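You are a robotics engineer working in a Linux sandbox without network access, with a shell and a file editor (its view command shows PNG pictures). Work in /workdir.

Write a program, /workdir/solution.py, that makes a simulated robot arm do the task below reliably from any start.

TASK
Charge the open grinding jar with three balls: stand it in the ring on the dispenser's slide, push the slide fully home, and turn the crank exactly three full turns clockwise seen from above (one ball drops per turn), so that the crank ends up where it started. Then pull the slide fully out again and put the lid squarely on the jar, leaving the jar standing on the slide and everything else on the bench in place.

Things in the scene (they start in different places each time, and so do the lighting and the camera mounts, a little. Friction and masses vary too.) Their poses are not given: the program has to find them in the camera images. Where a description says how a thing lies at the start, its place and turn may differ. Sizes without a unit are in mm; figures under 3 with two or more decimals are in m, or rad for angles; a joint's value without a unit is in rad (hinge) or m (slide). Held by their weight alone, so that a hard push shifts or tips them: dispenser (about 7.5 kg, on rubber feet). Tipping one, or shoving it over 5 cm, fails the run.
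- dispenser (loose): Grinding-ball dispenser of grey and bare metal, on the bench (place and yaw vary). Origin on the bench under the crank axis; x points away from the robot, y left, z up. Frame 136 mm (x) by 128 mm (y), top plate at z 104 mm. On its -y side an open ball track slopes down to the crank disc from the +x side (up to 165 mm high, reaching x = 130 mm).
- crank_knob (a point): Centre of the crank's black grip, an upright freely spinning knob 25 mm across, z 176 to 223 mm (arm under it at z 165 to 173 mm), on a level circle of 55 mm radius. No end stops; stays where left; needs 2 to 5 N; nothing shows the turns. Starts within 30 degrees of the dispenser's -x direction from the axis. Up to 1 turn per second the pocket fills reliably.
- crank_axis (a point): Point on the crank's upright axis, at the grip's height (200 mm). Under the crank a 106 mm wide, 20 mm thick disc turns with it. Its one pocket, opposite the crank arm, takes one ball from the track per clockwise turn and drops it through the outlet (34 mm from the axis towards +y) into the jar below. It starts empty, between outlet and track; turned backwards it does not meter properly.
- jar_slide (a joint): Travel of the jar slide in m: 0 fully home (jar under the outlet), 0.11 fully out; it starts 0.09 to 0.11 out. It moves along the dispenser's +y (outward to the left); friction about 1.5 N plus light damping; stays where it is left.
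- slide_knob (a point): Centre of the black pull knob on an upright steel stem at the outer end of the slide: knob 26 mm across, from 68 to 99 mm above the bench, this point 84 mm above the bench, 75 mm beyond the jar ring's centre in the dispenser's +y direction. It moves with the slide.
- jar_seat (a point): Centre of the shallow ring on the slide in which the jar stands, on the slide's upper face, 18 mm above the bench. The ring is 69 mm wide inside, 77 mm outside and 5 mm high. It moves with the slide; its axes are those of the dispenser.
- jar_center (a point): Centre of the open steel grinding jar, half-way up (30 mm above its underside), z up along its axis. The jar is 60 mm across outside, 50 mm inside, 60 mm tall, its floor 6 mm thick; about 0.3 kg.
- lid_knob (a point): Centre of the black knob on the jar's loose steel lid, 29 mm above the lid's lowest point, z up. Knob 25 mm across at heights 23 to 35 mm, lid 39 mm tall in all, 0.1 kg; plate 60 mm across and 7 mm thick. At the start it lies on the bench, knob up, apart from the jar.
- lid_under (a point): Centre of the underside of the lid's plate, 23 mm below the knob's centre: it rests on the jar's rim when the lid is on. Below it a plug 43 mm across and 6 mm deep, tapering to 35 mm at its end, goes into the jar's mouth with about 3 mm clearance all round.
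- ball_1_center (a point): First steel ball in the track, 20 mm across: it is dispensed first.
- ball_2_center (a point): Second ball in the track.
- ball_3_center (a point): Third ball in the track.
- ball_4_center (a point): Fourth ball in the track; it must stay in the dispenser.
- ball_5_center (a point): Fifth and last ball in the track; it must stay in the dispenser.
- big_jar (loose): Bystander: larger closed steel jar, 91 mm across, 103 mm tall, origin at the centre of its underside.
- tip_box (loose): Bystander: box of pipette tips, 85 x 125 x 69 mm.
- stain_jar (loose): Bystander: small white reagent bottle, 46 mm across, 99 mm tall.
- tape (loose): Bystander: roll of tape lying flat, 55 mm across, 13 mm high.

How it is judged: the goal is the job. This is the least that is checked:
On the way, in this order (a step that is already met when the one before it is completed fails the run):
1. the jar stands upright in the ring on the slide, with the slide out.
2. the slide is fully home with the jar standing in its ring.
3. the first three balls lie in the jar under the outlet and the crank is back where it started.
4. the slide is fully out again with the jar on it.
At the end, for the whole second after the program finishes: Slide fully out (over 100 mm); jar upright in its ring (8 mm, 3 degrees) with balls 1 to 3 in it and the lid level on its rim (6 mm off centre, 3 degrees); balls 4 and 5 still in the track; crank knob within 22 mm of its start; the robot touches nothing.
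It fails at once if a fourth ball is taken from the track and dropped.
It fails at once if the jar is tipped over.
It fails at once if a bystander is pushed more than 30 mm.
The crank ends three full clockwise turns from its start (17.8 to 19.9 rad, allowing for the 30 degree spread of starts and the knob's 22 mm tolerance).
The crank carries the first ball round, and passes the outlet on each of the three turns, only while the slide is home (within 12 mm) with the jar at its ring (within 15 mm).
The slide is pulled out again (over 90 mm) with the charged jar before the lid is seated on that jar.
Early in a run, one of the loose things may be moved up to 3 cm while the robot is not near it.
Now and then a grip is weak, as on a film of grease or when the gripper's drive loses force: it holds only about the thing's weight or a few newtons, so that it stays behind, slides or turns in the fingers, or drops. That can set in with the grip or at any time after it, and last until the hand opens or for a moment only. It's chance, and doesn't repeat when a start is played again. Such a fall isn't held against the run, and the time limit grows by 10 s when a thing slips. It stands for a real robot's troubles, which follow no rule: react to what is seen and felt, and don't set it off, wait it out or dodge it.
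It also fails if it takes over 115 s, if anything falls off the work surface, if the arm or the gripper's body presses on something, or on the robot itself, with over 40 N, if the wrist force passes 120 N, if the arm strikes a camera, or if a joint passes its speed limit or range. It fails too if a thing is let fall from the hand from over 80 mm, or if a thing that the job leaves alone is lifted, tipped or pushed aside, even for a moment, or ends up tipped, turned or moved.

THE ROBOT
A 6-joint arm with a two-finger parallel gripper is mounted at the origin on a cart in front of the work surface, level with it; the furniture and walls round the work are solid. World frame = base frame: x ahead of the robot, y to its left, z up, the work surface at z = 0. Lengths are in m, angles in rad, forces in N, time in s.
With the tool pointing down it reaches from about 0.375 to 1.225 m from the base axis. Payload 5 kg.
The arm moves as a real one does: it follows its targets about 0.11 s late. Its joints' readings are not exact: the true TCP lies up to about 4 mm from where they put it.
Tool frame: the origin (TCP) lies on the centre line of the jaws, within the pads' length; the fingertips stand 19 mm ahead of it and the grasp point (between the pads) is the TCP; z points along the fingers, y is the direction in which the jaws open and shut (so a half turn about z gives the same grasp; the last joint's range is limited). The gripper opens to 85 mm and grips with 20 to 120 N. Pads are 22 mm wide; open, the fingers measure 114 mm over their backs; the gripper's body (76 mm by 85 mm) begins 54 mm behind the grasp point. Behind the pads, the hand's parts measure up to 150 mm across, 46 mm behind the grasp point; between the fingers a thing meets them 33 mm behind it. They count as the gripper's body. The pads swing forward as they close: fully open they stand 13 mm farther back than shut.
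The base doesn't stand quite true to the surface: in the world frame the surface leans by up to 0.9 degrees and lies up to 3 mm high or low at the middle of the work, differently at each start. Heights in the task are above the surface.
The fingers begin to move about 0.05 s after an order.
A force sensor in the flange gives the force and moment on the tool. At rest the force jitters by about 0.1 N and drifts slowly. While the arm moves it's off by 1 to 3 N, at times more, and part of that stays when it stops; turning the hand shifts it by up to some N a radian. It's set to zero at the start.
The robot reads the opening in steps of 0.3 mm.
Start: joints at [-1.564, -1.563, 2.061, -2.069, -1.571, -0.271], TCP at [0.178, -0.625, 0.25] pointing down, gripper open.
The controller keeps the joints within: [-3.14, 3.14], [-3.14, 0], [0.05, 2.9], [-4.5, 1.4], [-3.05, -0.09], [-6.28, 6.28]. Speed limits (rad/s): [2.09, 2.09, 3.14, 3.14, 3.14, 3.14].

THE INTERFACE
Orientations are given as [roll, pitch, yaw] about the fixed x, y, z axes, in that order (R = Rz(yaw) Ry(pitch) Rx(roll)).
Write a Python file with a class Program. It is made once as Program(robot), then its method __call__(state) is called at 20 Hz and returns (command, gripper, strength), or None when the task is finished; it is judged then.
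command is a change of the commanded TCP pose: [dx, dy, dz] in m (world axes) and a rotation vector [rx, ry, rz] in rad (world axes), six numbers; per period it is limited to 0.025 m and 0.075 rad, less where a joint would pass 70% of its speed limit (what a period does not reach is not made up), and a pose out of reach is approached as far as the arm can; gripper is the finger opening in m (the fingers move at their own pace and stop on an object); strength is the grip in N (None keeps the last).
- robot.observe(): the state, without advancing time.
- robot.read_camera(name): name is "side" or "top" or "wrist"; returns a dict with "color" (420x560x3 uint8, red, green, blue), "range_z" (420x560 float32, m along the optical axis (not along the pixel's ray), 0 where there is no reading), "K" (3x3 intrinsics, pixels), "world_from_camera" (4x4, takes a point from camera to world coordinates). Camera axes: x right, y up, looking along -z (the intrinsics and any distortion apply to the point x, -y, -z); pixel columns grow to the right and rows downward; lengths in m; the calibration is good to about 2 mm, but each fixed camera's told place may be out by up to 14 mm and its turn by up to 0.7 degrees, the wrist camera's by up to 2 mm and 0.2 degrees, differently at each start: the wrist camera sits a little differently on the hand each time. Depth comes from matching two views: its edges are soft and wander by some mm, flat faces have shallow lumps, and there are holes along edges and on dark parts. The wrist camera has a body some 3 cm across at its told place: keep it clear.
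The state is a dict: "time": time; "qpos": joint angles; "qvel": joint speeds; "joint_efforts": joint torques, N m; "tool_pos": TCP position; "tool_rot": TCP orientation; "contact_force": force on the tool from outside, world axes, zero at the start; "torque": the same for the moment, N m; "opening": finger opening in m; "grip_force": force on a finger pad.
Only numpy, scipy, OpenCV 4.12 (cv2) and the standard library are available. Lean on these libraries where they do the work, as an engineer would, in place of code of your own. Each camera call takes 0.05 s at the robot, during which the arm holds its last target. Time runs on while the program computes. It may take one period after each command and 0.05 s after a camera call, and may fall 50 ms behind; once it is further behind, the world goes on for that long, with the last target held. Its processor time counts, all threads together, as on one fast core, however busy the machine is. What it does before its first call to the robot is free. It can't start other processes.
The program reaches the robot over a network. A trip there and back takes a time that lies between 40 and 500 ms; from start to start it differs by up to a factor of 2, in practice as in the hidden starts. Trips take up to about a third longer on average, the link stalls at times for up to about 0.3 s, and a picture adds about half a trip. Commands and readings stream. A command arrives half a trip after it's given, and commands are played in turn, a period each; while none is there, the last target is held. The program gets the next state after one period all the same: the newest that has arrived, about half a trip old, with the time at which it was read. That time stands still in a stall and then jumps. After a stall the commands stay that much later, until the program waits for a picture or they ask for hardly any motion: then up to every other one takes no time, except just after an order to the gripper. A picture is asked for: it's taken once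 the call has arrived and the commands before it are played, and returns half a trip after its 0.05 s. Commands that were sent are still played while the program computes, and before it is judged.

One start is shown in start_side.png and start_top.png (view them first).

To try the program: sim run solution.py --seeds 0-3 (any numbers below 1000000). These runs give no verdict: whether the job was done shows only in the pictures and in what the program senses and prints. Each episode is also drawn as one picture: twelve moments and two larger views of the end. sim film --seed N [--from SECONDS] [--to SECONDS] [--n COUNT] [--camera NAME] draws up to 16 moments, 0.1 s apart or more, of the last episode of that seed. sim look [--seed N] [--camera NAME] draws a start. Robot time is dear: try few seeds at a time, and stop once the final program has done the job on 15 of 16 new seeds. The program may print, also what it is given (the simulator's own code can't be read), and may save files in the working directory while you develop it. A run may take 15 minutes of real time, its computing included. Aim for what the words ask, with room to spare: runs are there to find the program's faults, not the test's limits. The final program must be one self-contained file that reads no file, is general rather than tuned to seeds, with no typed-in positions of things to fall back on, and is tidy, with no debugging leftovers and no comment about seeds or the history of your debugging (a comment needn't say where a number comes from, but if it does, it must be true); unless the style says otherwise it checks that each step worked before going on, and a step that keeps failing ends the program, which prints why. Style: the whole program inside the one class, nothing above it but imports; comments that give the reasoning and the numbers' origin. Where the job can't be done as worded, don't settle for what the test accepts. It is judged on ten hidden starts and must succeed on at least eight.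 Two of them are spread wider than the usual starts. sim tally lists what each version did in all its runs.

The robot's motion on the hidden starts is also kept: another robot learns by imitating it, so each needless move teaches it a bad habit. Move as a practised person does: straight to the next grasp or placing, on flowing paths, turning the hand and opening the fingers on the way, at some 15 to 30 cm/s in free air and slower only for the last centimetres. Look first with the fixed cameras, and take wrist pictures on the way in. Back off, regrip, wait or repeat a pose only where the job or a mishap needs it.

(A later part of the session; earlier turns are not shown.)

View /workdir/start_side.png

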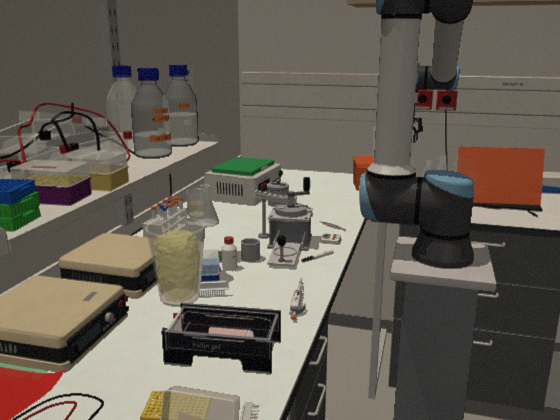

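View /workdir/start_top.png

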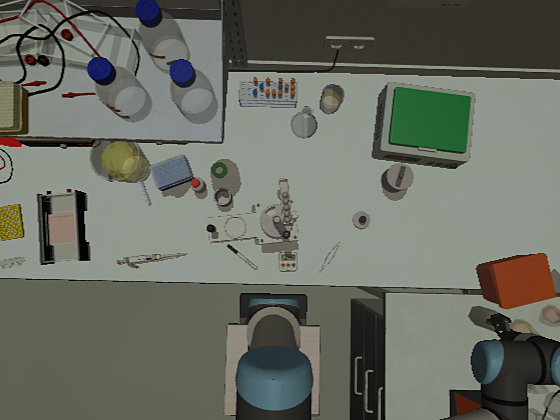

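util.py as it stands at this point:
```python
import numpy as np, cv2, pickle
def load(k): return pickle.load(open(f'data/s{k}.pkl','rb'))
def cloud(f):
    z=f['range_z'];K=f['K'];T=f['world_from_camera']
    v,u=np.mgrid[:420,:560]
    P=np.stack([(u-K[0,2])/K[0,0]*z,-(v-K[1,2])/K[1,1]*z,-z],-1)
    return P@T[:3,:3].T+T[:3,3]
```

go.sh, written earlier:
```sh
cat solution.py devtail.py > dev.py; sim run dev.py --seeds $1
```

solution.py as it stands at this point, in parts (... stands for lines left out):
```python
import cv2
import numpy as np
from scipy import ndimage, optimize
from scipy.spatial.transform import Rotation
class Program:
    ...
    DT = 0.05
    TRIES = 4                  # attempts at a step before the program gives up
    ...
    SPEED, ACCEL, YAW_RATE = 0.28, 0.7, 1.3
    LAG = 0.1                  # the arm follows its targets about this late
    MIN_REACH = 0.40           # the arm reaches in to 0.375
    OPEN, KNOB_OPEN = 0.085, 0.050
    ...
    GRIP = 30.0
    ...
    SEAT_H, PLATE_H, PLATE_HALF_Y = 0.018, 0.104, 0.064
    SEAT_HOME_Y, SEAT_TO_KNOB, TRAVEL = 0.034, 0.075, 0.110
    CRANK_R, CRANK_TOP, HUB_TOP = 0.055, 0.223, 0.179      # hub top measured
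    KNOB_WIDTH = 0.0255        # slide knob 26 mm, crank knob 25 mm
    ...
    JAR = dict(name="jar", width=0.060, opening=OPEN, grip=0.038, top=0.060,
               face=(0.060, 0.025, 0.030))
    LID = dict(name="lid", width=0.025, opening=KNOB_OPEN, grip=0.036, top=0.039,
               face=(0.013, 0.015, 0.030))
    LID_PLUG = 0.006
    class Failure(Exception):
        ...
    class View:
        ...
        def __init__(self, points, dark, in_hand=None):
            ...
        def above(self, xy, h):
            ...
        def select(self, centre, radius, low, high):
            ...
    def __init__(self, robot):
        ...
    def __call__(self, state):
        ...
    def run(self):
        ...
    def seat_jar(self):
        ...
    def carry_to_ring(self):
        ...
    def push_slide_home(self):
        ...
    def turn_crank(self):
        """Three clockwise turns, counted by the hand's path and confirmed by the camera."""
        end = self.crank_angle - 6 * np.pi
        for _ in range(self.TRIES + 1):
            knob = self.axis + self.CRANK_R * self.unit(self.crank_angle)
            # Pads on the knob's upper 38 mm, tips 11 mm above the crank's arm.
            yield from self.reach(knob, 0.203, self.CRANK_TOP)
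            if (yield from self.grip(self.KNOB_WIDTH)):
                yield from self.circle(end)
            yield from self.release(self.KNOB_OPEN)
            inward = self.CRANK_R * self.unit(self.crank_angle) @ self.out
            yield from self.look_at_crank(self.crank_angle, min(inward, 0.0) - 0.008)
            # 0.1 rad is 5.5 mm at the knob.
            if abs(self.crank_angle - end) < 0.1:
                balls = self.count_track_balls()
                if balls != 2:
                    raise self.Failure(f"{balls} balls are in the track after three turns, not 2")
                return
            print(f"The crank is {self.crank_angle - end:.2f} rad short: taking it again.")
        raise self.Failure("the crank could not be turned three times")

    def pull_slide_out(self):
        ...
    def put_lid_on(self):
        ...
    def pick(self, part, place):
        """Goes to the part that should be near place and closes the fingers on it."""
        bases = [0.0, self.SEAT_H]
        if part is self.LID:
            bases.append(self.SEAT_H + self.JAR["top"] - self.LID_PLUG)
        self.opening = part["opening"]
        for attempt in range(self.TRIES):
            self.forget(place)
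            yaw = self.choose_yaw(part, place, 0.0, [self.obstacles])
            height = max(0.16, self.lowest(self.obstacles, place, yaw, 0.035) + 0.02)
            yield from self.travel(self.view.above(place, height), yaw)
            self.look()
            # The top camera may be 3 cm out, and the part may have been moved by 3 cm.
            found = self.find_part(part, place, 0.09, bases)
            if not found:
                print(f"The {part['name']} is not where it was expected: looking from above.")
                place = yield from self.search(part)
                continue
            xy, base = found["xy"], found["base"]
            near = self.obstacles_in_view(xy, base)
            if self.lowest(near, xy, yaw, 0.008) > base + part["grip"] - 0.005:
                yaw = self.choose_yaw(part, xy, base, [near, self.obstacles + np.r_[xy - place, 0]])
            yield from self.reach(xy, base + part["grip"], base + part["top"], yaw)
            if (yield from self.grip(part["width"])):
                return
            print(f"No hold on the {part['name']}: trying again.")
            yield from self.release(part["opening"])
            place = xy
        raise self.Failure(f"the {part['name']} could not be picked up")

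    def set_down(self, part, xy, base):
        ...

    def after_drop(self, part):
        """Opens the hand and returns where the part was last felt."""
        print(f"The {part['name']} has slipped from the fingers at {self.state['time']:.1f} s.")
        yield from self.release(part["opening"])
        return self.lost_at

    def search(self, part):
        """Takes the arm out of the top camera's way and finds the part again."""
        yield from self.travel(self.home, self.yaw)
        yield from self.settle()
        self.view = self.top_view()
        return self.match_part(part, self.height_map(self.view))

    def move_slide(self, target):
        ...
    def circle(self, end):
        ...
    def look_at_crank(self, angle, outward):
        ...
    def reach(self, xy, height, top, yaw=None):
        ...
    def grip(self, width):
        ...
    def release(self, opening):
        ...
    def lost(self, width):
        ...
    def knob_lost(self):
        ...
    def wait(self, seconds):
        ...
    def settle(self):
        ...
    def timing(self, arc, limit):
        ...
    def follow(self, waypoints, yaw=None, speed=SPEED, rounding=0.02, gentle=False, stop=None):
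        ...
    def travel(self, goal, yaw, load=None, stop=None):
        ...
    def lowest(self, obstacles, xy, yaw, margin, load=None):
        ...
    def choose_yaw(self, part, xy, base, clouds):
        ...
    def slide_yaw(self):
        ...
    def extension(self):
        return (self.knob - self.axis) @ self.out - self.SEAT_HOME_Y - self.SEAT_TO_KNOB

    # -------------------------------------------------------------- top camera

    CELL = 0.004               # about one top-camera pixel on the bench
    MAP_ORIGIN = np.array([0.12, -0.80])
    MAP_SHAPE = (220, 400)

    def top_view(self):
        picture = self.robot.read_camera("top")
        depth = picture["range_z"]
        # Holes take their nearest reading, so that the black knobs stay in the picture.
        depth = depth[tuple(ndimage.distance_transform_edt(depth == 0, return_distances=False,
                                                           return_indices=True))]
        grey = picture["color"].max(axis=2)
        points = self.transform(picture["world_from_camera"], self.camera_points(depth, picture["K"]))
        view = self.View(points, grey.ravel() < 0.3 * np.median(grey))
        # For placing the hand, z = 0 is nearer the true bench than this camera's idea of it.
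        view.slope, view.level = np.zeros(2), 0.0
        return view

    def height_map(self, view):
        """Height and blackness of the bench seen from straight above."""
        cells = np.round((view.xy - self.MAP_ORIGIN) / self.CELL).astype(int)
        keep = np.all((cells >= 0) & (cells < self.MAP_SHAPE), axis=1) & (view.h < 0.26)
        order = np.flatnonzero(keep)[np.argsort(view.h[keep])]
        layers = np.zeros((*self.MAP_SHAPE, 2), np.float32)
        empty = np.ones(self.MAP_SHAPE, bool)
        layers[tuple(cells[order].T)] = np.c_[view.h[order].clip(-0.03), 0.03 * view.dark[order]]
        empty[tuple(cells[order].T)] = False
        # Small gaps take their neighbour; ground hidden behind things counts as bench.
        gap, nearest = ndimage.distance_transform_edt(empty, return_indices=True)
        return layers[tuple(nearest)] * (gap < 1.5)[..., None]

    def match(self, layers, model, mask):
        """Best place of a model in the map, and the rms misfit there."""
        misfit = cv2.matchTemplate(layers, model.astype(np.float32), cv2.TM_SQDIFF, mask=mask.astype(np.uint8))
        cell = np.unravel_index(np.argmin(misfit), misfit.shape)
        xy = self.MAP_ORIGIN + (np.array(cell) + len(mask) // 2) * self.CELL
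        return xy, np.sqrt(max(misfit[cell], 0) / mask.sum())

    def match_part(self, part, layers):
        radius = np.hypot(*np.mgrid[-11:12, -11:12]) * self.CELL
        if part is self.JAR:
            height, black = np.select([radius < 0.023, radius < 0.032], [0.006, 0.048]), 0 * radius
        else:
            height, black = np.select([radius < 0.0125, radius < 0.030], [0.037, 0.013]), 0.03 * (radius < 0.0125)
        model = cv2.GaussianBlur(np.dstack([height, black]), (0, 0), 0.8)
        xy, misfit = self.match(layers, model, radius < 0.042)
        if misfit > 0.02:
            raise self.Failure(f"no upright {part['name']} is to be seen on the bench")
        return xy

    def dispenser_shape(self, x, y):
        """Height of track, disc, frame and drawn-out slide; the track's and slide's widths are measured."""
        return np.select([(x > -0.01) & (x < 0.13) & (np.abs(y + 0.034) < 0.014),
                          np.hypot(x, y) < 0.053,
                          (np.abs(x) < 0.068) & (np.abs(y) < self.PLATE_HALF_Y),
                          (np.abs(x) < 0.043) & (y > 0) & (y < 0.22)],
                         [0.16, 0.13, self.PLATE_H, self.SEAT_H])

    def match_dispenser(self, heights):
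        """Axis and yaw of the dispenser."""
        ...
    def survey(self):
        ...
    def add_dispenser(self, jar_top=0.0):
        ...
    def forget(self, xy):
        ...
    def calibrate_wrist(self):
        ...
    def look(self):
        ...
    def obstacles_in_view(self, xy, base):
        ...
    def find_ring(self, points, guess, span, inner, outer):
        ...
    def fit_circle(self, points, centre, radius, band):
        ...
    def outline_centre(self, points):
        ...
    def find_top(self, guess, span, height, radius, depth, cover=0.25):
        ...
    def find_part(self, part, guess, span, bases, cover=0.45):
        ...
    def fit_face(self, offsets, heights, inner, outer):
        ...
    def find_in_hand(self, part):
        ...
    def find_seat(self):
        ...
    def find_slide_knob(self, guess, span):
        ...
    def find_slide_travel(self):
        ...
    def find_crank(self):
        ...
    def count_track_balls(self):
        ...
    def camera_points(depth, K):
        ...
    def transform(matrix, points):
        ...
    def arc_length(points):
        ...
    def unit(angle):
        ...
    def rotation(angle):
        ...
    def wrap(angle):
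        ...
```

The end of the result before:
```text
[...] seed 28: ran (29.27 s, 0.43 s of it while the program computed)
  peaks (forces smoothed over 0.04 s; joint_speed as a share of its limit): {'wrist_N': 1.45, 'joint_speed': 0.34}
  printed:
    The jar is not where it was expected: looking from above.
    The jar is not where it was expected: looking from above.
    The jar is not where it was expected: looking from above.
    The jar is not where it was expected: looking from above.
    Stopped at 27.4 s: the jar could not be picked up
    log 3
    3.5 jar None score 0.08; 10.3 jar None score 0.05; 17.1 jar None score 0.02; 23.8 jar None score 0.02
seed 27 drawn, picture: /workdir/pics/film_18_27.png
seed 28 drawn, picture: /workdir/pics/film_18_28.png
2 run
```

```bash
cd /workdir; cat > t2.py <<'E'
from util import *
import time,sys,glob,os
from solution import Program
class R:
    def __init__(s,d): s.d=d
    def read_camera(s,n): return s.d[n]
class P(Program):
    def match(s,l,m,k):
        c=np.sqrt(np.maximum(cv2.matchTemplate(l,m.astype('f4'),cv2.TM_SQDIFF,mask=k.astype('u1')),0)/k.sum())
        i=np.unravel_index(c.argmin(),c.shape);a=c[i];c[max(i[0]-10,0):i[0]+11,max(i[1]-10,0):i[1]+11]=1
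        j=np.unravel_index(c.argmin(),c.shape);xy=lambda i:(s.MAP_ORIGIN+(np.array(i)+len(k)//2)*s.CELL).round(2).tolist()
        s.ms.append((round(float(a)*1e3,1),xy(i),round(float(c[j])*1e3,1),xy(j)))
        return super().match(l,m,k)
def tops():
    for k in range(12): yield f's{k}',load(k)['top']
    for k in range(len(os.listdir('logs'))):
        yield f'L{k}',[f for n,i,w,f in pickle.load(open(f'logs/{k}.pkl','rb'))[1] if n=='top'][0]
if __name__=='__main__':
  for n,f in tops():
    p=P(R({'top':f}));p.ms=[]
    try: p.survey()
    except Exception as e: print(e)
    print(n,'D',min(p.ms[:-2]),'J',p.ms[-2],'L',p.ms[-1])
E
OPENBLAS_NUM_THREADS=1 python3 t2.py
```

```text
s0 D (28.6, [0.51, 0.0], 47.5, [0.55, 0.0]) J (10.8, [0.43, -0.33], 13.1, [0.36, -0.04]) L (5.6, [0.47, 0.29], 11.1, [0.37, -0.03])
s1 D (25.4, [0.47, 0.02], 48.5, [0.51, 0.03]) J (13.6, [0.34, -0.08], 14.1, [0.46, 0.08]) L (5.8, [0.54, 0.24], 11.1, [0.35, 0.51])
s2 D (27.6, [0.57, 0.0], 45.5, [0.62, 0.0]) J (11.7, [0.4, -0.27], 12.7, [0.35, -0.02]) L (6.9, [0.47, 0.27], 10.6, [0.35, -0.02])
s3 D (26.3, [0.57, -0.1], 48.1, [0.61, -0.11]) J (13.3, [0.34, -0.06], 13.5, [0.58, -0.06]) L (7.4, [0.5, 0.23], 11.4, [0.35, -0.06])
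s4 D (27.1, [0.6, 0.08], 45.8, [0.65, 0.08]) J (13.4, [0.33, -0.04], 14.1, [0.58, 0.15]) L (5.4, [0.46, 0.33], 10.8, [0.34, -0.04])
s5 D (27.1, [0.52, -0.05], 47.2, [0.57, -0.05]) J (12.9, [0.34, -0.03], 13.8, [0.58, -0.27]) L (7.8, [0.46, 0.19], 10.8, [0.37, 0.43])
s6 D (26.6, [0.52, -0.05], 48.1, [0.56, -0.05]) J (13.0, [0.34, -0.06], 13.9, [0.39, -0.47]) L (8.2, [0.53, 0.31], 10.6, [0.34, -0.06])
s7 D (29.1, [0.58, -0.16], 48.5, [0.63, -0.17]) J (10.7, [0.54, 0.17], 13.4, [0.38, -0.07]) L (5.8, [0.53, -0.39], 10.8, [0.39, -0.08])
s8 D (29.3, [0.53, -0.08], 46.3, [0.58, -0.08]) J (13.3, [0.37, -0.1], 14.1, [0.51, -0.04]) L (5.8, [0.48, -0.46], 10.6, [0.36, -0.09])
s9 D (27.0, [0.63, -0.0], 46.9, [0.68, 0.0]) J (11.7, [0.52, 0.2], 12.5, [0.38, -0.05]) L (5.9, [0.4, -0.34], 10.7, [0.38, 0.5])
s10 D (24.6, [0.51, -0.0], 47.7, [0.56, 0.0]) J (12.2, [0.36, -0.02], 12.4, [0.36, 0.25]) L (7.6, [0.4, -0.35], 11.0, [0.36, 0.5])
s11 D (25.7, [0.49, 0.01], 47.1, [0.53, -0.0]) J (12.7, [0.42, 0.21], 13.4, [0.33, -0.01]) L (5.8, [0.4, -0.48], 10.5, [0.34, 0.49])
L0 D (28.8, [0.51, 0.0], 47.4, [0.55, 0.0]) J (10.0, [0.43, -0.33], 13.4, [0.36, -0.04]) L (5.4, [0.47, 0.29], 10.9, [0.37, -0.04])
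L1 D (27.7, [0.53, -0.05], 46.5, [0.57, -0.05]) J (13.0, [0.33, -0.03], 13.4, [0.58, -0.27]) L (7.6, [0.46, 0.19], 10.8, [0.35, -0.03])
L2 D (29.0, [0.64, -0.07], 47.0, [0.68, -0.08]) J (13.3, [0.41, 0.02], 13.7, [0.66, 0.0]) L (7.5, [0.49, -0.34], 10.9, [0.4, 0.02])
L3 D (29.5, [0.56, -0.07], 46.7, [0.6, -0.07]) J (12.4, [0.39, -0.02], 14.3, [0.54, 0.01]) L (5.6, [0.41, -0.33], 10.9, [0.35, 0.5])
L4 D (25.0, [0.59, -0.03], 46.4, [0.63, -0.04]) J (12.8, [0.45, 0.29], 13.1, [0.4, 0.0]) L (5.5, [0.61, -0.29], 10.4, [0.41, 0.0])
```

```bash
cd /workdir; cat > t3.py <<'E'
from t2 import *
J=[(.432,-.332),(.512,-.308),(.4,-.268),(.492,-.472),(.396,-.308),(.58,-.272),(.392,-.468),(.544,.172),(.46,.328),(.52,.204),(.364,.248),(.424,.208)]
ims=[]
for k in range(12):
    p=P(R(load(k)));v=p.top_view();L=p.height_map(v)
    i,j=np.round((J[k]-p.MAP_ORIGIN)/p.CELL).astype(int)
    c=L[i-15:i+16,j-15:j+16,0];r=np.hypot(*np.mgrid[-15:16,-15:16])
    print([int(1e3*c[abs(r-a)<=.5].mean()) for a in range(0,13)],round(float(L[i-7:i+8,j-7:j+8,1].mean()/.03),2))
    ims.append(cv2.resize(cv2.applyColorMap((np.clip(c/.07,0,1)*255).astype('u1'),cv2.COLORMAP_TURBO),None,fx=7,fy=7,interpolation=0))
cv2.imwrite('a.png',np.vstack([np.hstack(ims[:6]),np.hstack(ims[6:])]))
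E
python3 t3.py
```

View /workdir/a.png

```text
[3, 6, 5, 7, 10, 24, 37, 40, 27, 7, 2, 0, 0] 0.01
[13, 8, 7, 7, 7, 22, 35, 41, 37, 15, 5, 1, 1] 0.05
[4, 7, 6, 6, 10, 22, 35, 39, 29, 12, 4, 2, 0] 0.02
[6, 6, 8, 10, 13, 29, 44, 44, 30, 13, 7, 4, 2] 0.07
[7, 6, 8, 8, 9, 18, 33, 41, 36, 16, 4, 2, 1] 0.07
[6, 5, 5, 6, 12, 31, 41, 37, 26, 11, 2, 0, 0] 0.07
[5, 6, 7, 8, 13, 34, 42, 42, 32, 13, 6, 4, 3] 0.0
[6, 7, 7, 9, 9, 24, 37, 40, 24, 6, 1, 0, 1] 0.09
[7, 6, 6, 7, 17, 31, 43, 39, 23, 7, 3, 0, 0] 0.11
[11, 6, 7, 8, 12, 28, 36, 37, 26, 7, 0, 0, 0] 0.07
[7, 7, 7, 6, 7, 10, 32, 39, 36, 14, 3, 2, 0] 0.0
[3, 9, 6, 7, 9, 19, 38, 37, 21, 7, 2, 1, 0] 0.11
```

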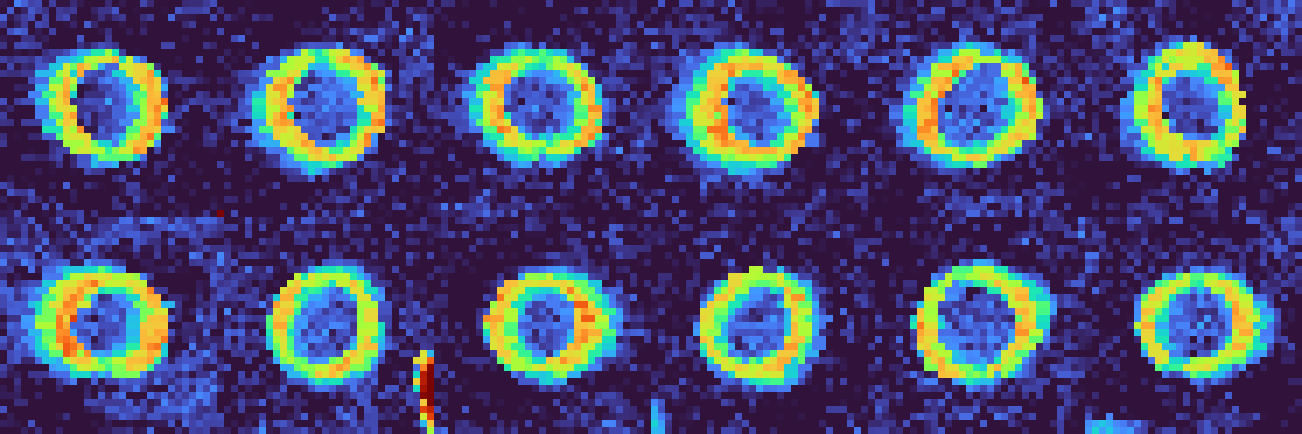

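```bash
cd /workdir; cat > edlib.py <<'E'
s=open('solution.py').read()
def rep(a,b,n=1):
    global s
    assert s.count(a)==n,(a,s.count(a))
    s=s.replace(a,b)
def between(a,b,new):
    global s
    i=s.index(a);j=s.index(b,i);s=s[:i]+new+s[j:]
def save(): open('solution.py','w').write(s)
E
cat > ed2.py <<'E'
from edlib import *
between("    def match_part","    def dispenser_shape",'''    def match_part(self, part, layers):
        """Place of the jar or the lid in the map."""
        radius = np.hypot(*np.mgrid[-11:12, -11:12]) * self.CELL
        if part is self.JAR:
            # From this far the thin wall reads as a ridge some 40 mm high (measured). Heights are
            # graded 0 for anything flat, 1 for such a ridge and 2 for what is taller than the jar.
            layers = np.interp(layers[..., 0], [0.018, 0.032, 0.07, 0.09], [0, 1, 1, 2]).astype(np.float32)
            model, limit = 1.0 * ((radius > 0.021) & (radius < 0.033)), 0.42
        else:
            knob = radius < 0.0125
            model, limit = np.dstack([np.select([knob, radius < 0.030], [0.035, 0.013]), self.BLACK * knob]), 0.011
        xy, misfit = self.match(layers, cv2.GaussianBlur(model, (0, 0), 0.7), radius < 0.042)
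        if misfit > limit:
            raise self.Failure(f"no upright {part['name']} is to be seen on the bench")
        return xy

''')
rep("0.03 * view.dark[order]","self.BLACK * view.dark[order]")
rep("    MAP_SHAPE = (220, 400)\n","    MAP_SHAPE = (220, 400)\n    BLACK = 0.04               # in matching, a black pixel weighs as much as this height\n")
rep('''        view = self.View(points, grey.ravel() < 0.3 * np.median(grey))
''','''        # Blackness is judged against the brightest pixel near by, which discounts shadows.
        shade = grey / cv2.dilate(grey, np.ones((11, 11))).clip(1)
        view = self.View(points, np.interp(shade.ravel(), [0.3, 0.5], [1, 0]))
''')
save()
E
python3 ed2.py;  OPENBLAS_NUM_THREADS=1 python3 t2.py | sed 's/D .*J/J/'
```

```text
s0 J (281.4, [0.43, -0.33], 451.1, [0.51, 0.07]) L (7.7, [0.47, 0.29], 12.9, [0.72, 0.24])
s1 J (266.9, [0.51, -0.31], 431.5, [0.46, 0.08]) L (7.8, [0.54, 0.25], 13.3, [0.36, 0.44])
s2 J (269.3, [0.4, -0.27], 450.9, [0.58, 0.08]) L (9.2, [0.47, 0.27], 14.0, [0.37, 0.5])
s3 J (263.7, [0.49, -0.48], 473.6, [0.58, -0.06]) L (6.5, [0.5, 0.23], 13.6, [0.37, 0.42])
s4 J (281.5, [0.4, -0.31], 465.0, [0.59, 0.13]) L (6.5, [0.46, 0.33], 13.1, [0.36, 0.44])
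s5 J (275.9, [0.58, -0.27], 467.3, [0.51, 0.01]) L (8.2, [0.46, 0.19], 12.6, [0.37, 0.43])
s6 J (305.2, [0.39, -0.47], 473.3, [0.34, 0.45]) L (7.8, [0.52, 0.31], 12.6, [0.35, -0.06])
s7 J (242.5, [0.54, 0.17], 452.4, [0.58, -0.07]) L (7.1, [0.53, -0.39], 13.5, [0.39, -0.08])
s8 J (293.8, [0.46, 0.33], 426.1, [0.52, 0.0]) L (7.1, [0.48, -0.46], 12.8, [0.36, 0.48])
s9 J (251.2, [0.52, 0.2], 450.4, [0.61, 0.08]) L (6.8, [0.4, -0.34], 12.9, [0.37, 0.5])
s10 J (287.9, [0.36, 0.25], 448.1, [0.5, 0.07]) L (6.3, [0.4, -0.35], 12.9, [0.36, 0.5])
s11 J (293.3, [0.42, 0.21], 447.0, [0.5, 0.07]) L (6.9, [0.4, -0.48], 12.3, [0.34, 0.5])
L0 J (248.9, [0.43, -0.33], 457.3, [0.49, 0.08]) L (7.9, [0.47, 0.29], 13.3, [0.36, 0.5])
L1 J (265.7, [0.58, -0.27], 440.8, [0.52, 0.01]) L (7.6, [0.46, 0.19], 13.0, [0.35, -0.03])
L2 J (302.8, [0.59, 0.23], 450.4, [0.64, -0.02]) L (8.7, [0.49, -0.34], 12.8, [0.62, 0.36])
L3 J (288.7, [0.6, 0.38], 410.5, [0.55, 0.0]) L (6.5, [0.41, -0.33], 13.1, [0.35, 0.51])
L4 J (296.9, [0.45, 0.29], 468.1, [0.59, 0.04]) L (6.5, [0.61, -0.29], 12.8, [0.42, 0.0])
```

```bash
cd /workdir; export OPENBLAS_NUM_THREADS=1; cat > ed3.py <<'E'
from edlib import *
rep("[0.018, 0.032, 0.07, 0.09]","[0.022, 0.034, 0.07, 0.09]")
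rep("(radius < 0.033)), 0.42","(radius < 0.033)), 0.46")
rep("self.BLACK * knob]), 0.011","self.BLACK * knob]), 0.013")
rep("knob = radius < 0.0125","knob = radius < 0.0135")
rep('''    def search(self, part):
        """Takes the arm out of the top camera's way and finds the part again."""''','''    def search(self, part, not_at):
        """Takes the arm out of the top camera's way and finds the part somewhere else than not_at."""''')
rep('''        return self.match_part(part, self.height_map(self.view))
''','''        self.view.h[self.view.select(not_at, 0.03, -1, 1)] = 0.2
        return self.match_part(part, self.height_map(self.view))
''')
rep("self.search(part)","self.search(part, place)")
save()
E
python3 ed3.py; python3 t2.py | sed 's/D .*J/J/'; sh go.sh 5-5; sh go.sh 31-31; sh go.sh 28-28
```

```text
s0 J (290.7, [0.43, -0.33], 483.8, [0.85, -0.71]) L (6.9, [0.47, 0.29], 14.5, [0.72, 0.24])
s1 J (282.4, [0.51, -0.31], 481.8, [0.92, -0.7]) L (7.1, [0.54, 0.25], 14.3, [0.34, 0.51])
s2 J (290.1, [0.4, -0.27], 474.2, [0.78, -0.7]) L (8.1, [0.47, 0.27], 14.9, [0.38, 0.42])
s3 J (270.3, [0.49, -0.48], 490.4, [0.92, -0.72]) L (6.5, [0.5, 0.23], 14.8, [0.37, 0.42])
s4 J (287.9, [0.4, -0.31], 476.3, [0.34, 0.45]) L (6.3, [0.46, 0.33], 14.3, [0.36, 0.44])
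s5 J (291.7, [0.58, -0.27], 481.1, [0.92, -0.72]) L (7.9, [0.46, 0.19], 14.0, [0.37, 0.43])
s6 J (293.7, [0.39, -0.47], 495.4, [0.34, 0.46]) L (7.4, [0.52, 0.31], 14.0, [0.35, -0.06])
s7 J (272.4, [0.54, 0.17], 485.8, [0.39, 0.46]) L (6.9, [0.53, -0.39], 14.3, [0.39, -0.08])
s8 J (296.3, [0.46, 0.33], 482.3, [0.8, -0.71]) L (7.0, [0.48, -0.46], 14.1, [0.36, 0.48])
s9 J (272.1, [0.52, 0.2], 480.4, [0.78, -0.69]) L (6.8, [0.4, -0.34], 14.1, [0.37, 0.5])
s10 J (290.9, [0.36, 0.25], 481.6, [0.76, -0.69]) L (6.5, [0.4, -0.35], 14.2, [0.36, 0.5])
s11 J (307.5, [0.42, 0.21], 479.6, [0.62, 0.63]) L (7.7, [0.4, -0.48], 13.4, [0.34, 0.5])
L0 J (265.7, [0.43, -0.33], 477.5, [0.89, -0.72]) L (6.9, [0.47, 0.29], 14.4, [0.36, 0.5])
L1 J (280.5, [0.58, -0.27], 485.9, [0.35, 0.42]) L (7.3, [0.46, 0.19], 14.0, [0.36, -0.03])
L2 J (307.5, [0.59, 0.23], 491.7, [0.36, 0.47]) L (8.3, [0.49, -0.34], 14.6, [0.62, 0.35])
L3 J (278.2, [0.6, 0.38], 484.3, [0.55, 0.0]) L (7.2, [0.41, -0.33], 14.2, [0.35, 0.51])
L4 J (301.0, [0.45, 0.29], 486.7, [0.81, -0.7]) L (6.9, [0.61, -0.29], 14.1, [0.42, 0.0])
seed 5: ran (38.39 s, 0.38 s of it while the program computed)
  peaks (forces smoothed over 0.04 s; joint_speed as a share of its limit): {'wrist_N': 28.36, 'joint_speed': 0.35}
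  printed:
    Done at 36.6 s: three balls dispensed, slide out, lid on.
    log 5
    3.3 jar off [22.7 -5.7] base -0.3 tilt 0.004 score 0.94; 8.1 slide True [-6.  14.7] 99.0 score 0.78; 8.1 inhand (array([0.0005, 0.    ]), 0.038654916379437756); 10.7 slide True [-0.2 -0.6] 99.0 score 0.47; 10.7 jar off [-0.8  1.2] base 17.7 tilt 0.003 score 0.93; 12.7 ext 105.5; 15.5 crank [ 1.  -0.3] 3.411 score 0.89; 15.5 ext 1.0; 24.7 crank [0.3 0.6] -15.425 score 0.89; 27.4 ext 0.4; 29.6 ext 109.5; 29.6 jar off [-1.7  1.2] base 17.4 tilt 0.007 score 0.96; 30.9 lid off [-2.7  1. ] base -0.1 tilt 0.001 score 0.96; 34.5 jar off [ 1.1 -0.4] base 17.9 tilt 0.007 score 0.59; 34.5 inhand (array([-0.0001,  0.    ]), 0.03600897571603327); 36.6 lid off [-0.6 -0.4] base 72.1 tilt 0.001 score 0.92; slide t=12.2 Fxy 10 Fz 18; circle t=17.4 Fxy 22 Fz 21 | Fxy 12 Fz 8 | Fxy 5 Fz 3; slide t=26.9 Fxy 8 Fz 12
seed 5 drawn, picture: /workdir/pics/film_19_5.png
1 run
seed 31: ran (40.68 s, 0.52 s of it while the program computed)
  peaks (forces smoothed over 0.04 s; joint_speed as a share of its limit): {'wrist_N': 19.94, 'joint_speed': 0.53}
  printed:
    Done at 38.9 s: three balls dispensed, slide out, lid on.
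    log 6
    4.6 jar off [-17.9  -2. ] base -0.7 tilt 0.003 score 0.94; 8.4 slide True [-21.    8.6] 81.0 score 0.65; 8.4 inhand (array([-0.0006,  0.    ]), 0.03853147322002799); 10.9 slide True [-0.4 -0.2] 81.0 score 0.49; 10.9 jar off [-0.5  1.9] base 17.5 tilt 0.003 score 0.92; 13.0 ext 103.8; 15.9 crank [-0.1 -0.5] 3.065 score 0.83; 15.9 ext 0.5; 24.9 crank [0.7 0.6] -15.756 score 0.89; 27.5 ext -0.2; 29.7 ext 109.3; 29.7 jar off [-0.8  2.2] base 17.2 tilt 0.004 score 0.95; 32.2 lid off [ 0.1 11.9] base -0.1 tilt 0.001 score 0.97; 36.9 jar off [ 0.8 -0.8] base 17.7 tilt 0.007 score 0.66; 36.9 inhand (array([-0.0002,  0.    ]), 0.03646177246343553); 38.9 lid off [-0.6  0.1] base 71.9 tilt 0.000 score 0.92; slide t=12.5 Fxy 5 Fz 9; circle t=17.6 Fxy 18 Fz 15 | Fxy 13 Fz 8 | Fxy 6 Fz 3; slide t=27.0 Fxy 4 Fz 5
seed 31 drawn, picture: /workdir/pics/film_20_31.png
1 run
seed 28: ran (43.08 s, 0.23 s of it while the program computed)
  peaks (forces smoothed over 0.04 s; joint_speed as a share of its limit): {'wrist_N': 22.95, 'joint_speed': 0.52}
  printed:
    Done at 41.3 s: three balls dispensed, slide out, lid on.
    log 7
    5.1 jar off [-17.8 -23.9] base -0.7 tilt 0.001 score 0.87; 10.5 slide True [  1.5 -12.3] 93.0 score 0.52; 10.5 inhand (array([-0.0005,  0.    ]), 0.03859531722343901); 13.1 slide True [-0.1 -0. ] 93.0 score 0.48; 13.1 jar off [-0.7  1.6] base 17.7 tilt 0.003 score 0.92; 15.1 ext 92.7; 17.8 crank [0.8 0.6] 2.641 score 0.91; 17.8 ext -0.5; 27.1 crank [0.2 0.1] -16.201 score 0.87; 29.7 ext -0.5; 31.9 ext 108.8; 31.9 jar off [-1.5  1.6] base 17.3 tilt 0.005 score 0.95; 34.5 lid off [ 0.3 -9.4] base -0.1 tilt 0.003 score 0.95; 39.2 jar off [ 0.8 -0.5] base 17.8 tilt 0.005 score 0.66; 39.2 inhand (array([-0.0009,  0.    ]), 0.036008173482298775); 41.3 lid off [-0.5  0.4] base 72.0 tilt 0.002 score 0.91; slide t=14.6 Fxy 6 Fz 15; circle t=19.6 Fxy 15 Fz 21 | Fxy 10 Fz 8 | Fxy 6 Fz 3; slide t=29.3 Fxy 6 Fz 10
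seed 28 drawn, picture: /workdir/pics/film_21_28.png
1 run
```

```bash
cd /workdir; cat > t4.py <<'E'
import pickle,numpy as np,sys,cv2
np.set_printoptions(precision=1,suppress=True,linewidth=200)
ims=[]
for k in map(int,sys.argv[1:]):
    log,pics,notes=pickle.load(open(f'logs/{k}.pkl','rb'))
    c=[e for e in log if e['where'].endswith('circle')]
    if c:
        a=np.array([float(e['crank_angle']) for e in c]);F=np.array([e['st']['contact_force']-e['tare'] for e in c]);P=np.array([e['st']['tool_pos'] for e in c])
        Fr=F[:,0]*np.cos(a)+F[:,1]*np.sin(a);Ft=F[:,0]*np.sin(a)-F[:,1]*np.cos(a)
        d=a[0]-a;g=np.arange(0,7,.6)
        print(k,'a0',round(a[0],2),'\n Fr',np.interp(g,d,Fr),'\n Fz',np.interp(g,d,F[:,2]),'\n Ft',np.interp(g,d,Ft))
        m=d>11;A=np.c_[2*P[m,:2],np.ones(m.sum())];s=np.linalg.lstsq(A,(P[m,:2]**2).sum(1),rcond=None)[0];R=np.sqrt(s[2]+s[:2]@s[:2])
        g0=[e for e in log if e['where'].endswith('crank/grip')][0]['pos']
        print(' centre-axis',(s[:2]-c[0]['axis'])*1e3,'vs plan',(s[:2]-(g0[:2]-.055*np.array([np.cos(a[0]),np.sin(a[0])])))*1e3,'R',round(R*1e3,2))
        B=np.c_[P[:,:2]-s[:2],np.ones(len(P))];print(' zfit late',np.linalg.lstsq(B[m],P[m,2]-g0[2],rcond=None)[0]*1e3,'early',np.linalg.lstsq(B[d<4],P[d<4,2]-g0[2],rcond=None)[0]*1e3)
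    im=np.full((900,800,3),255,'u1');P=np.array([e['pos'] for e in log]);Y=np.array([e['yaw'] for e in log])
    for i,p in enumerate(P):
        col=tuple(int(v) for v in cv2.applyColorMap(np.uint8([[255*i/len(P)]]),cv2.COLORMAP_TURBO)[0,0])
        q=(int((.45-p[1])*720),int((.75-p[0])*720));cv2.circle(im,q,2,col,-1)
        if i%10==0: cv2.line(im,q,(int(q[0]-20*np.sin(Y[i])),int(q[1]-20*np.cos(Y[i]))),col)
        cv2.circle(im,(q[0],int(880-p[2]*720*1.5)),2,col,-1)
    cv2.putText(im,str(k),(5,20),0,.7,(0,0,0));ims.append(im)
while len(ims)%2: ims.append(ims[0]*0)
cv2.imwrite('a.png',np.vstack([np.hstack(ims[i:i+2]) for i in range(0,len(ims),2)]))
E
python3 t4.py 4 5 6 7
```

View /workdir/a.png

```text
4 a0 2.66 
 Fr [  4.5  10.9   9.6   3.4   2.8  -7.9 -14.5 -13.7 -11.8 -10.1  -5.7   2.1] 
 Fz [ 5.4  4.   1.   2.5  3.7 12.8 15.6  7.9  0.6 -5.5 -4.7 -1. ] 
 Ft [-0.7 -3.  -0.5 -4.2 -1.7 -2.  -3.2 -2.4 -1.  -2.1 -1.9 -2.7]
 centre-axis [-1.3 -2.1] vs plan [0.4 1.1] R 54.93
 zfit late [10.8 10.3  0.4] early [10.3 12.2  0.3]
5 a0 3.41 
 Fr [ -2.5  15.1  20.9  15.    7.8  -2.1 -16.4 -18.1 -14.  -11.7  -8.8  -2.6] 
 Fz [ 0.4 11.4 11.9  4.7 -0.6  4.9 17.5 19.5 10.9  1.  -5.5 -4.2] 
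 Ft [-0.  -3.4 -4.1 -1.9 -2.3 -3.  -3.  -2.6 -1.7 -2.  -2.3 -3.7]
 centre-axis [ 0.3 -2.7] vs plan [-0.4  1.4] R 54.93
 zfit late [ 0.8 14.5  0.4] early [-1.  14.8  0.3]
6 a0 3.06 
 Fr [ -9.   12.5  17.5  16.8  10.3   2.6  -9.  -13.2 -12.3 -12.9  -9.   -2.3] 
 Fz [-3.4  9.6  9.3  2.1 -0.3  3.8 14.1 13.1  6.5 -1.3 -6.  -0.9] 
 Ft [-0.6 -2.4 -3.2 -2.9 -2.8 -2.4 -1.5 -2.8 -2.6 -2.7 -1.4 -2.4]
 centre-axis [-2.1 -0.8] vs plan [0.8 1.4] R 54.95
 zfit late [16.7  6.1  1.1] early [15.6  6.3  1.1]
7 a0 2.64 
 Fr [  3.3   8.2  10.6   8.7   1.   -9.3 -14.3 -11.4 -10.7  -9.5  -4.5   0.7] 
 Fz [ 4.7  5.   2.9  1.8  6.2 17.5 17.7 10.5  2.3 -1.2 -4.6 -0.8] 
 Ft [-0.6 -2.9 -2.6 -2.5 -2.8 -3.  -2.7 -2.  -2.9 -2.2 -1.6 -2.9]
 centre-axis [-0.8 -1.3] vs plan [0.4 1. ] R 54.92
 zfit late [9.6 2.9 0.4] early [8.5 5.1 0.4]
```

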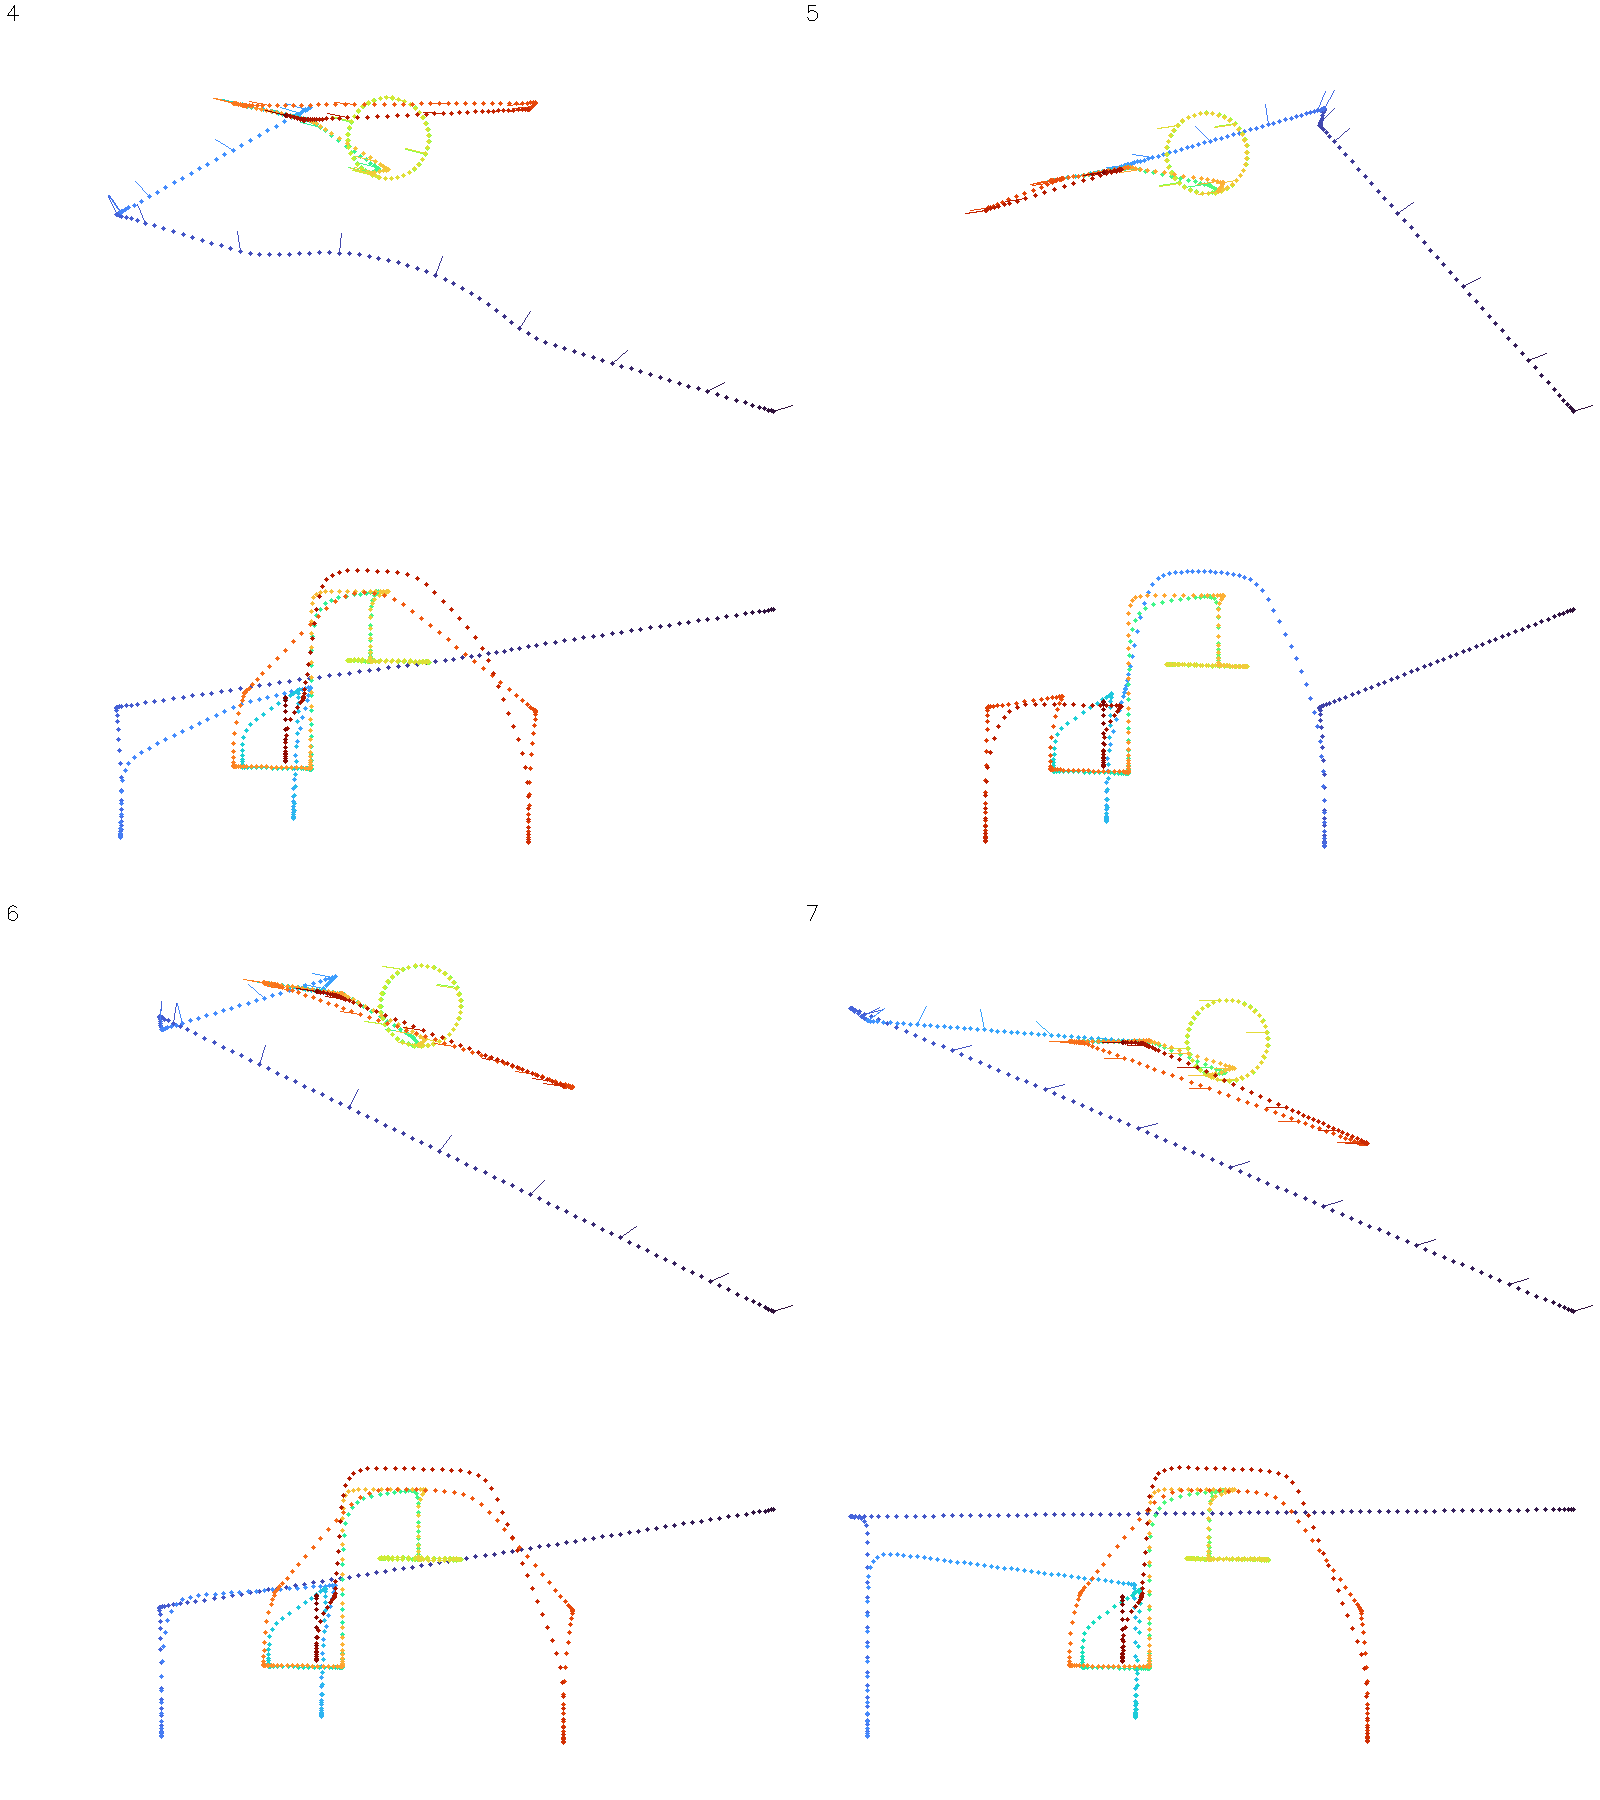

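```bash
cd /workdir; export OPENBLAS_NUM_THREADS=1; cat > t5.py <<'E'
from util import *
from solution import Program
np.set_printoptions(precision=1,suppress=True,linewidth=200)
class R:
    def read_camera(s,n): return s.f
ims=[]
for k in (4,5,6,7):
    log,pics,notes=pickle.load(open(f'logs/{k}.pkl','rb'))
    r=R();p=Program(r);p.state=log[0]['st'];W=[(i,w,f) for n,i,w,f in pics if n=='wrist']
    r.f=W[0][2];p.calibrate_wrist()
    i,w,r.f=[x for x in W if 'look_at_crank' in x[1]][0];p.look();v=p.view
    ax=log[i+1]['axis'];a=float(log[i+1]['crank_angle']);kn=ax+.055*p.unit(a);sk=log[i+1]['knob']
    print(k)
    for name,c,h in(('hub',ax,.179),('knob',kn,.223),('slide',sk,.099)):
        m=v.select(c,.015,h-.01,h+.006);top=np.median(v.h[v.select(c,.005,h-.005,h+.006)])
        print('  ',name,round(top*1e3,1),[(p.outline_centre(v.xy[m&(v.h>top-d)])-c)*1e3 for d in(.001,.0015,.002,.003,.006)],'mean',(v.xy[m&(v.h>top-.0015)].mean(0)-c)*1e3)
        im=np.zeros((300,300,3),'u1');q=((c-v.xy[m])*1e4+150).astype(int).clip(0,299)
        col=cv2.applyColorMap((np.clip((v.h[m]-top+.008)/.01,0,1)*255).astype('u1')[:,None],cv2.COLORMAP_TURBO)[:,0]
        for a_,b_ in zip(q,col): cv2.circle(im,(int(a_[1]),int(a_[0])),2,b_.tolist(),-1)
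        cv2.circle(im,(150,150),125,(255,255,255));ims.append(im)
cv2.imwrite('a.png',np.hstack([np.vstack(ims[i:i+3]) for i in range(0,12,3)]))
E
python3 t5.py
```

View /workdir/a.png

```text
4
   hub 179.3 [array([-0.2,  0.6]), array([-0.1,  0.7]), array([-0.1,  0.5]), array([0. , 0.1]), array([-1.3,  1.5])] mean [0.  1.4]
   knob 223.3 [array([-0.2,  0.5]), array([-0.2,  0.6]), array([-0.1,  0.4]), array([-0.2,  0.5]), array([-0.3,  0.3])] mean [-0.2  0.8]
   slide 99.2 [array([0.3, 0.2]), array([0.3, 0.1]), array([0.3, 0.3]), array([-0. ,  0.1]), array([-0.2, -0. ])] mean [0.3 0.2]
5
   hub 179.2 [array([0.1, 0.3]), array([0.2, 0.3]), array([0.1, 0.2]), array([-0.1, -0.2]), array([-2. ,  0.3])] mean [-0.3  1. ]
   knob 223.0 [array([0. , 0.6]), array([0.1, 0.5]), array([0.1, 0.5]), array([-0. ,  0.3]), array([0.1, 0.2])] mean [0.1 0.9]
   slide 99.1 [array([ 0.2, -0.3]), array([ 0.1, -0.1]), array([ 0.2, -0.2]), array([-0. , -0.1]), array([-0.2, -0.2])] mean [ 0.4 -0.1]
6
   hub 178.6 [array([-0.3, -0.2]), array([-0.2, -0. ]), array([-0.1, -0. ]), array([-0.1, -0.2]), array([-1.5,  0.6])] mean [0.2 1. ]
   knob 222.5 [array([0.8, 0.4]), array([0.8, 0.4]), array([0.9, 0.4]), array([0.8, 0.1]), array([0.5, 0. ])] mean [1.  0.7]
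   slide 98.9 [array([0.4, 0.2]), array([0., 0.]), array([-0.1,  0. ]), array([-0.2, -0.1]), array([-0.2, -0.2])] mean [0.5 0.2]
7
   hub 179.0 [array([-0.1,  0.1]), array([0. , 0.2]), array([0.1, 0.2]), array([ 0. , -0.1]), array([-1.6,  1.3])] mean [-0.2  0.8]
   knob 222.8 [array([0.1, 0.1]), array([0.1, 0.1]), array([0.1, 0.1]), array([0.1, 0. ]), array([ 0.1, -0.1])] mean [0.1 0.3]
   slide 99.1 [array([0. , 0.1]), array([0.2, 0.1]), array([0.1, 0. ]), array([-0.1,  0.1]), array([-0.3, -0.1])] mean [0.4 0.2]
```

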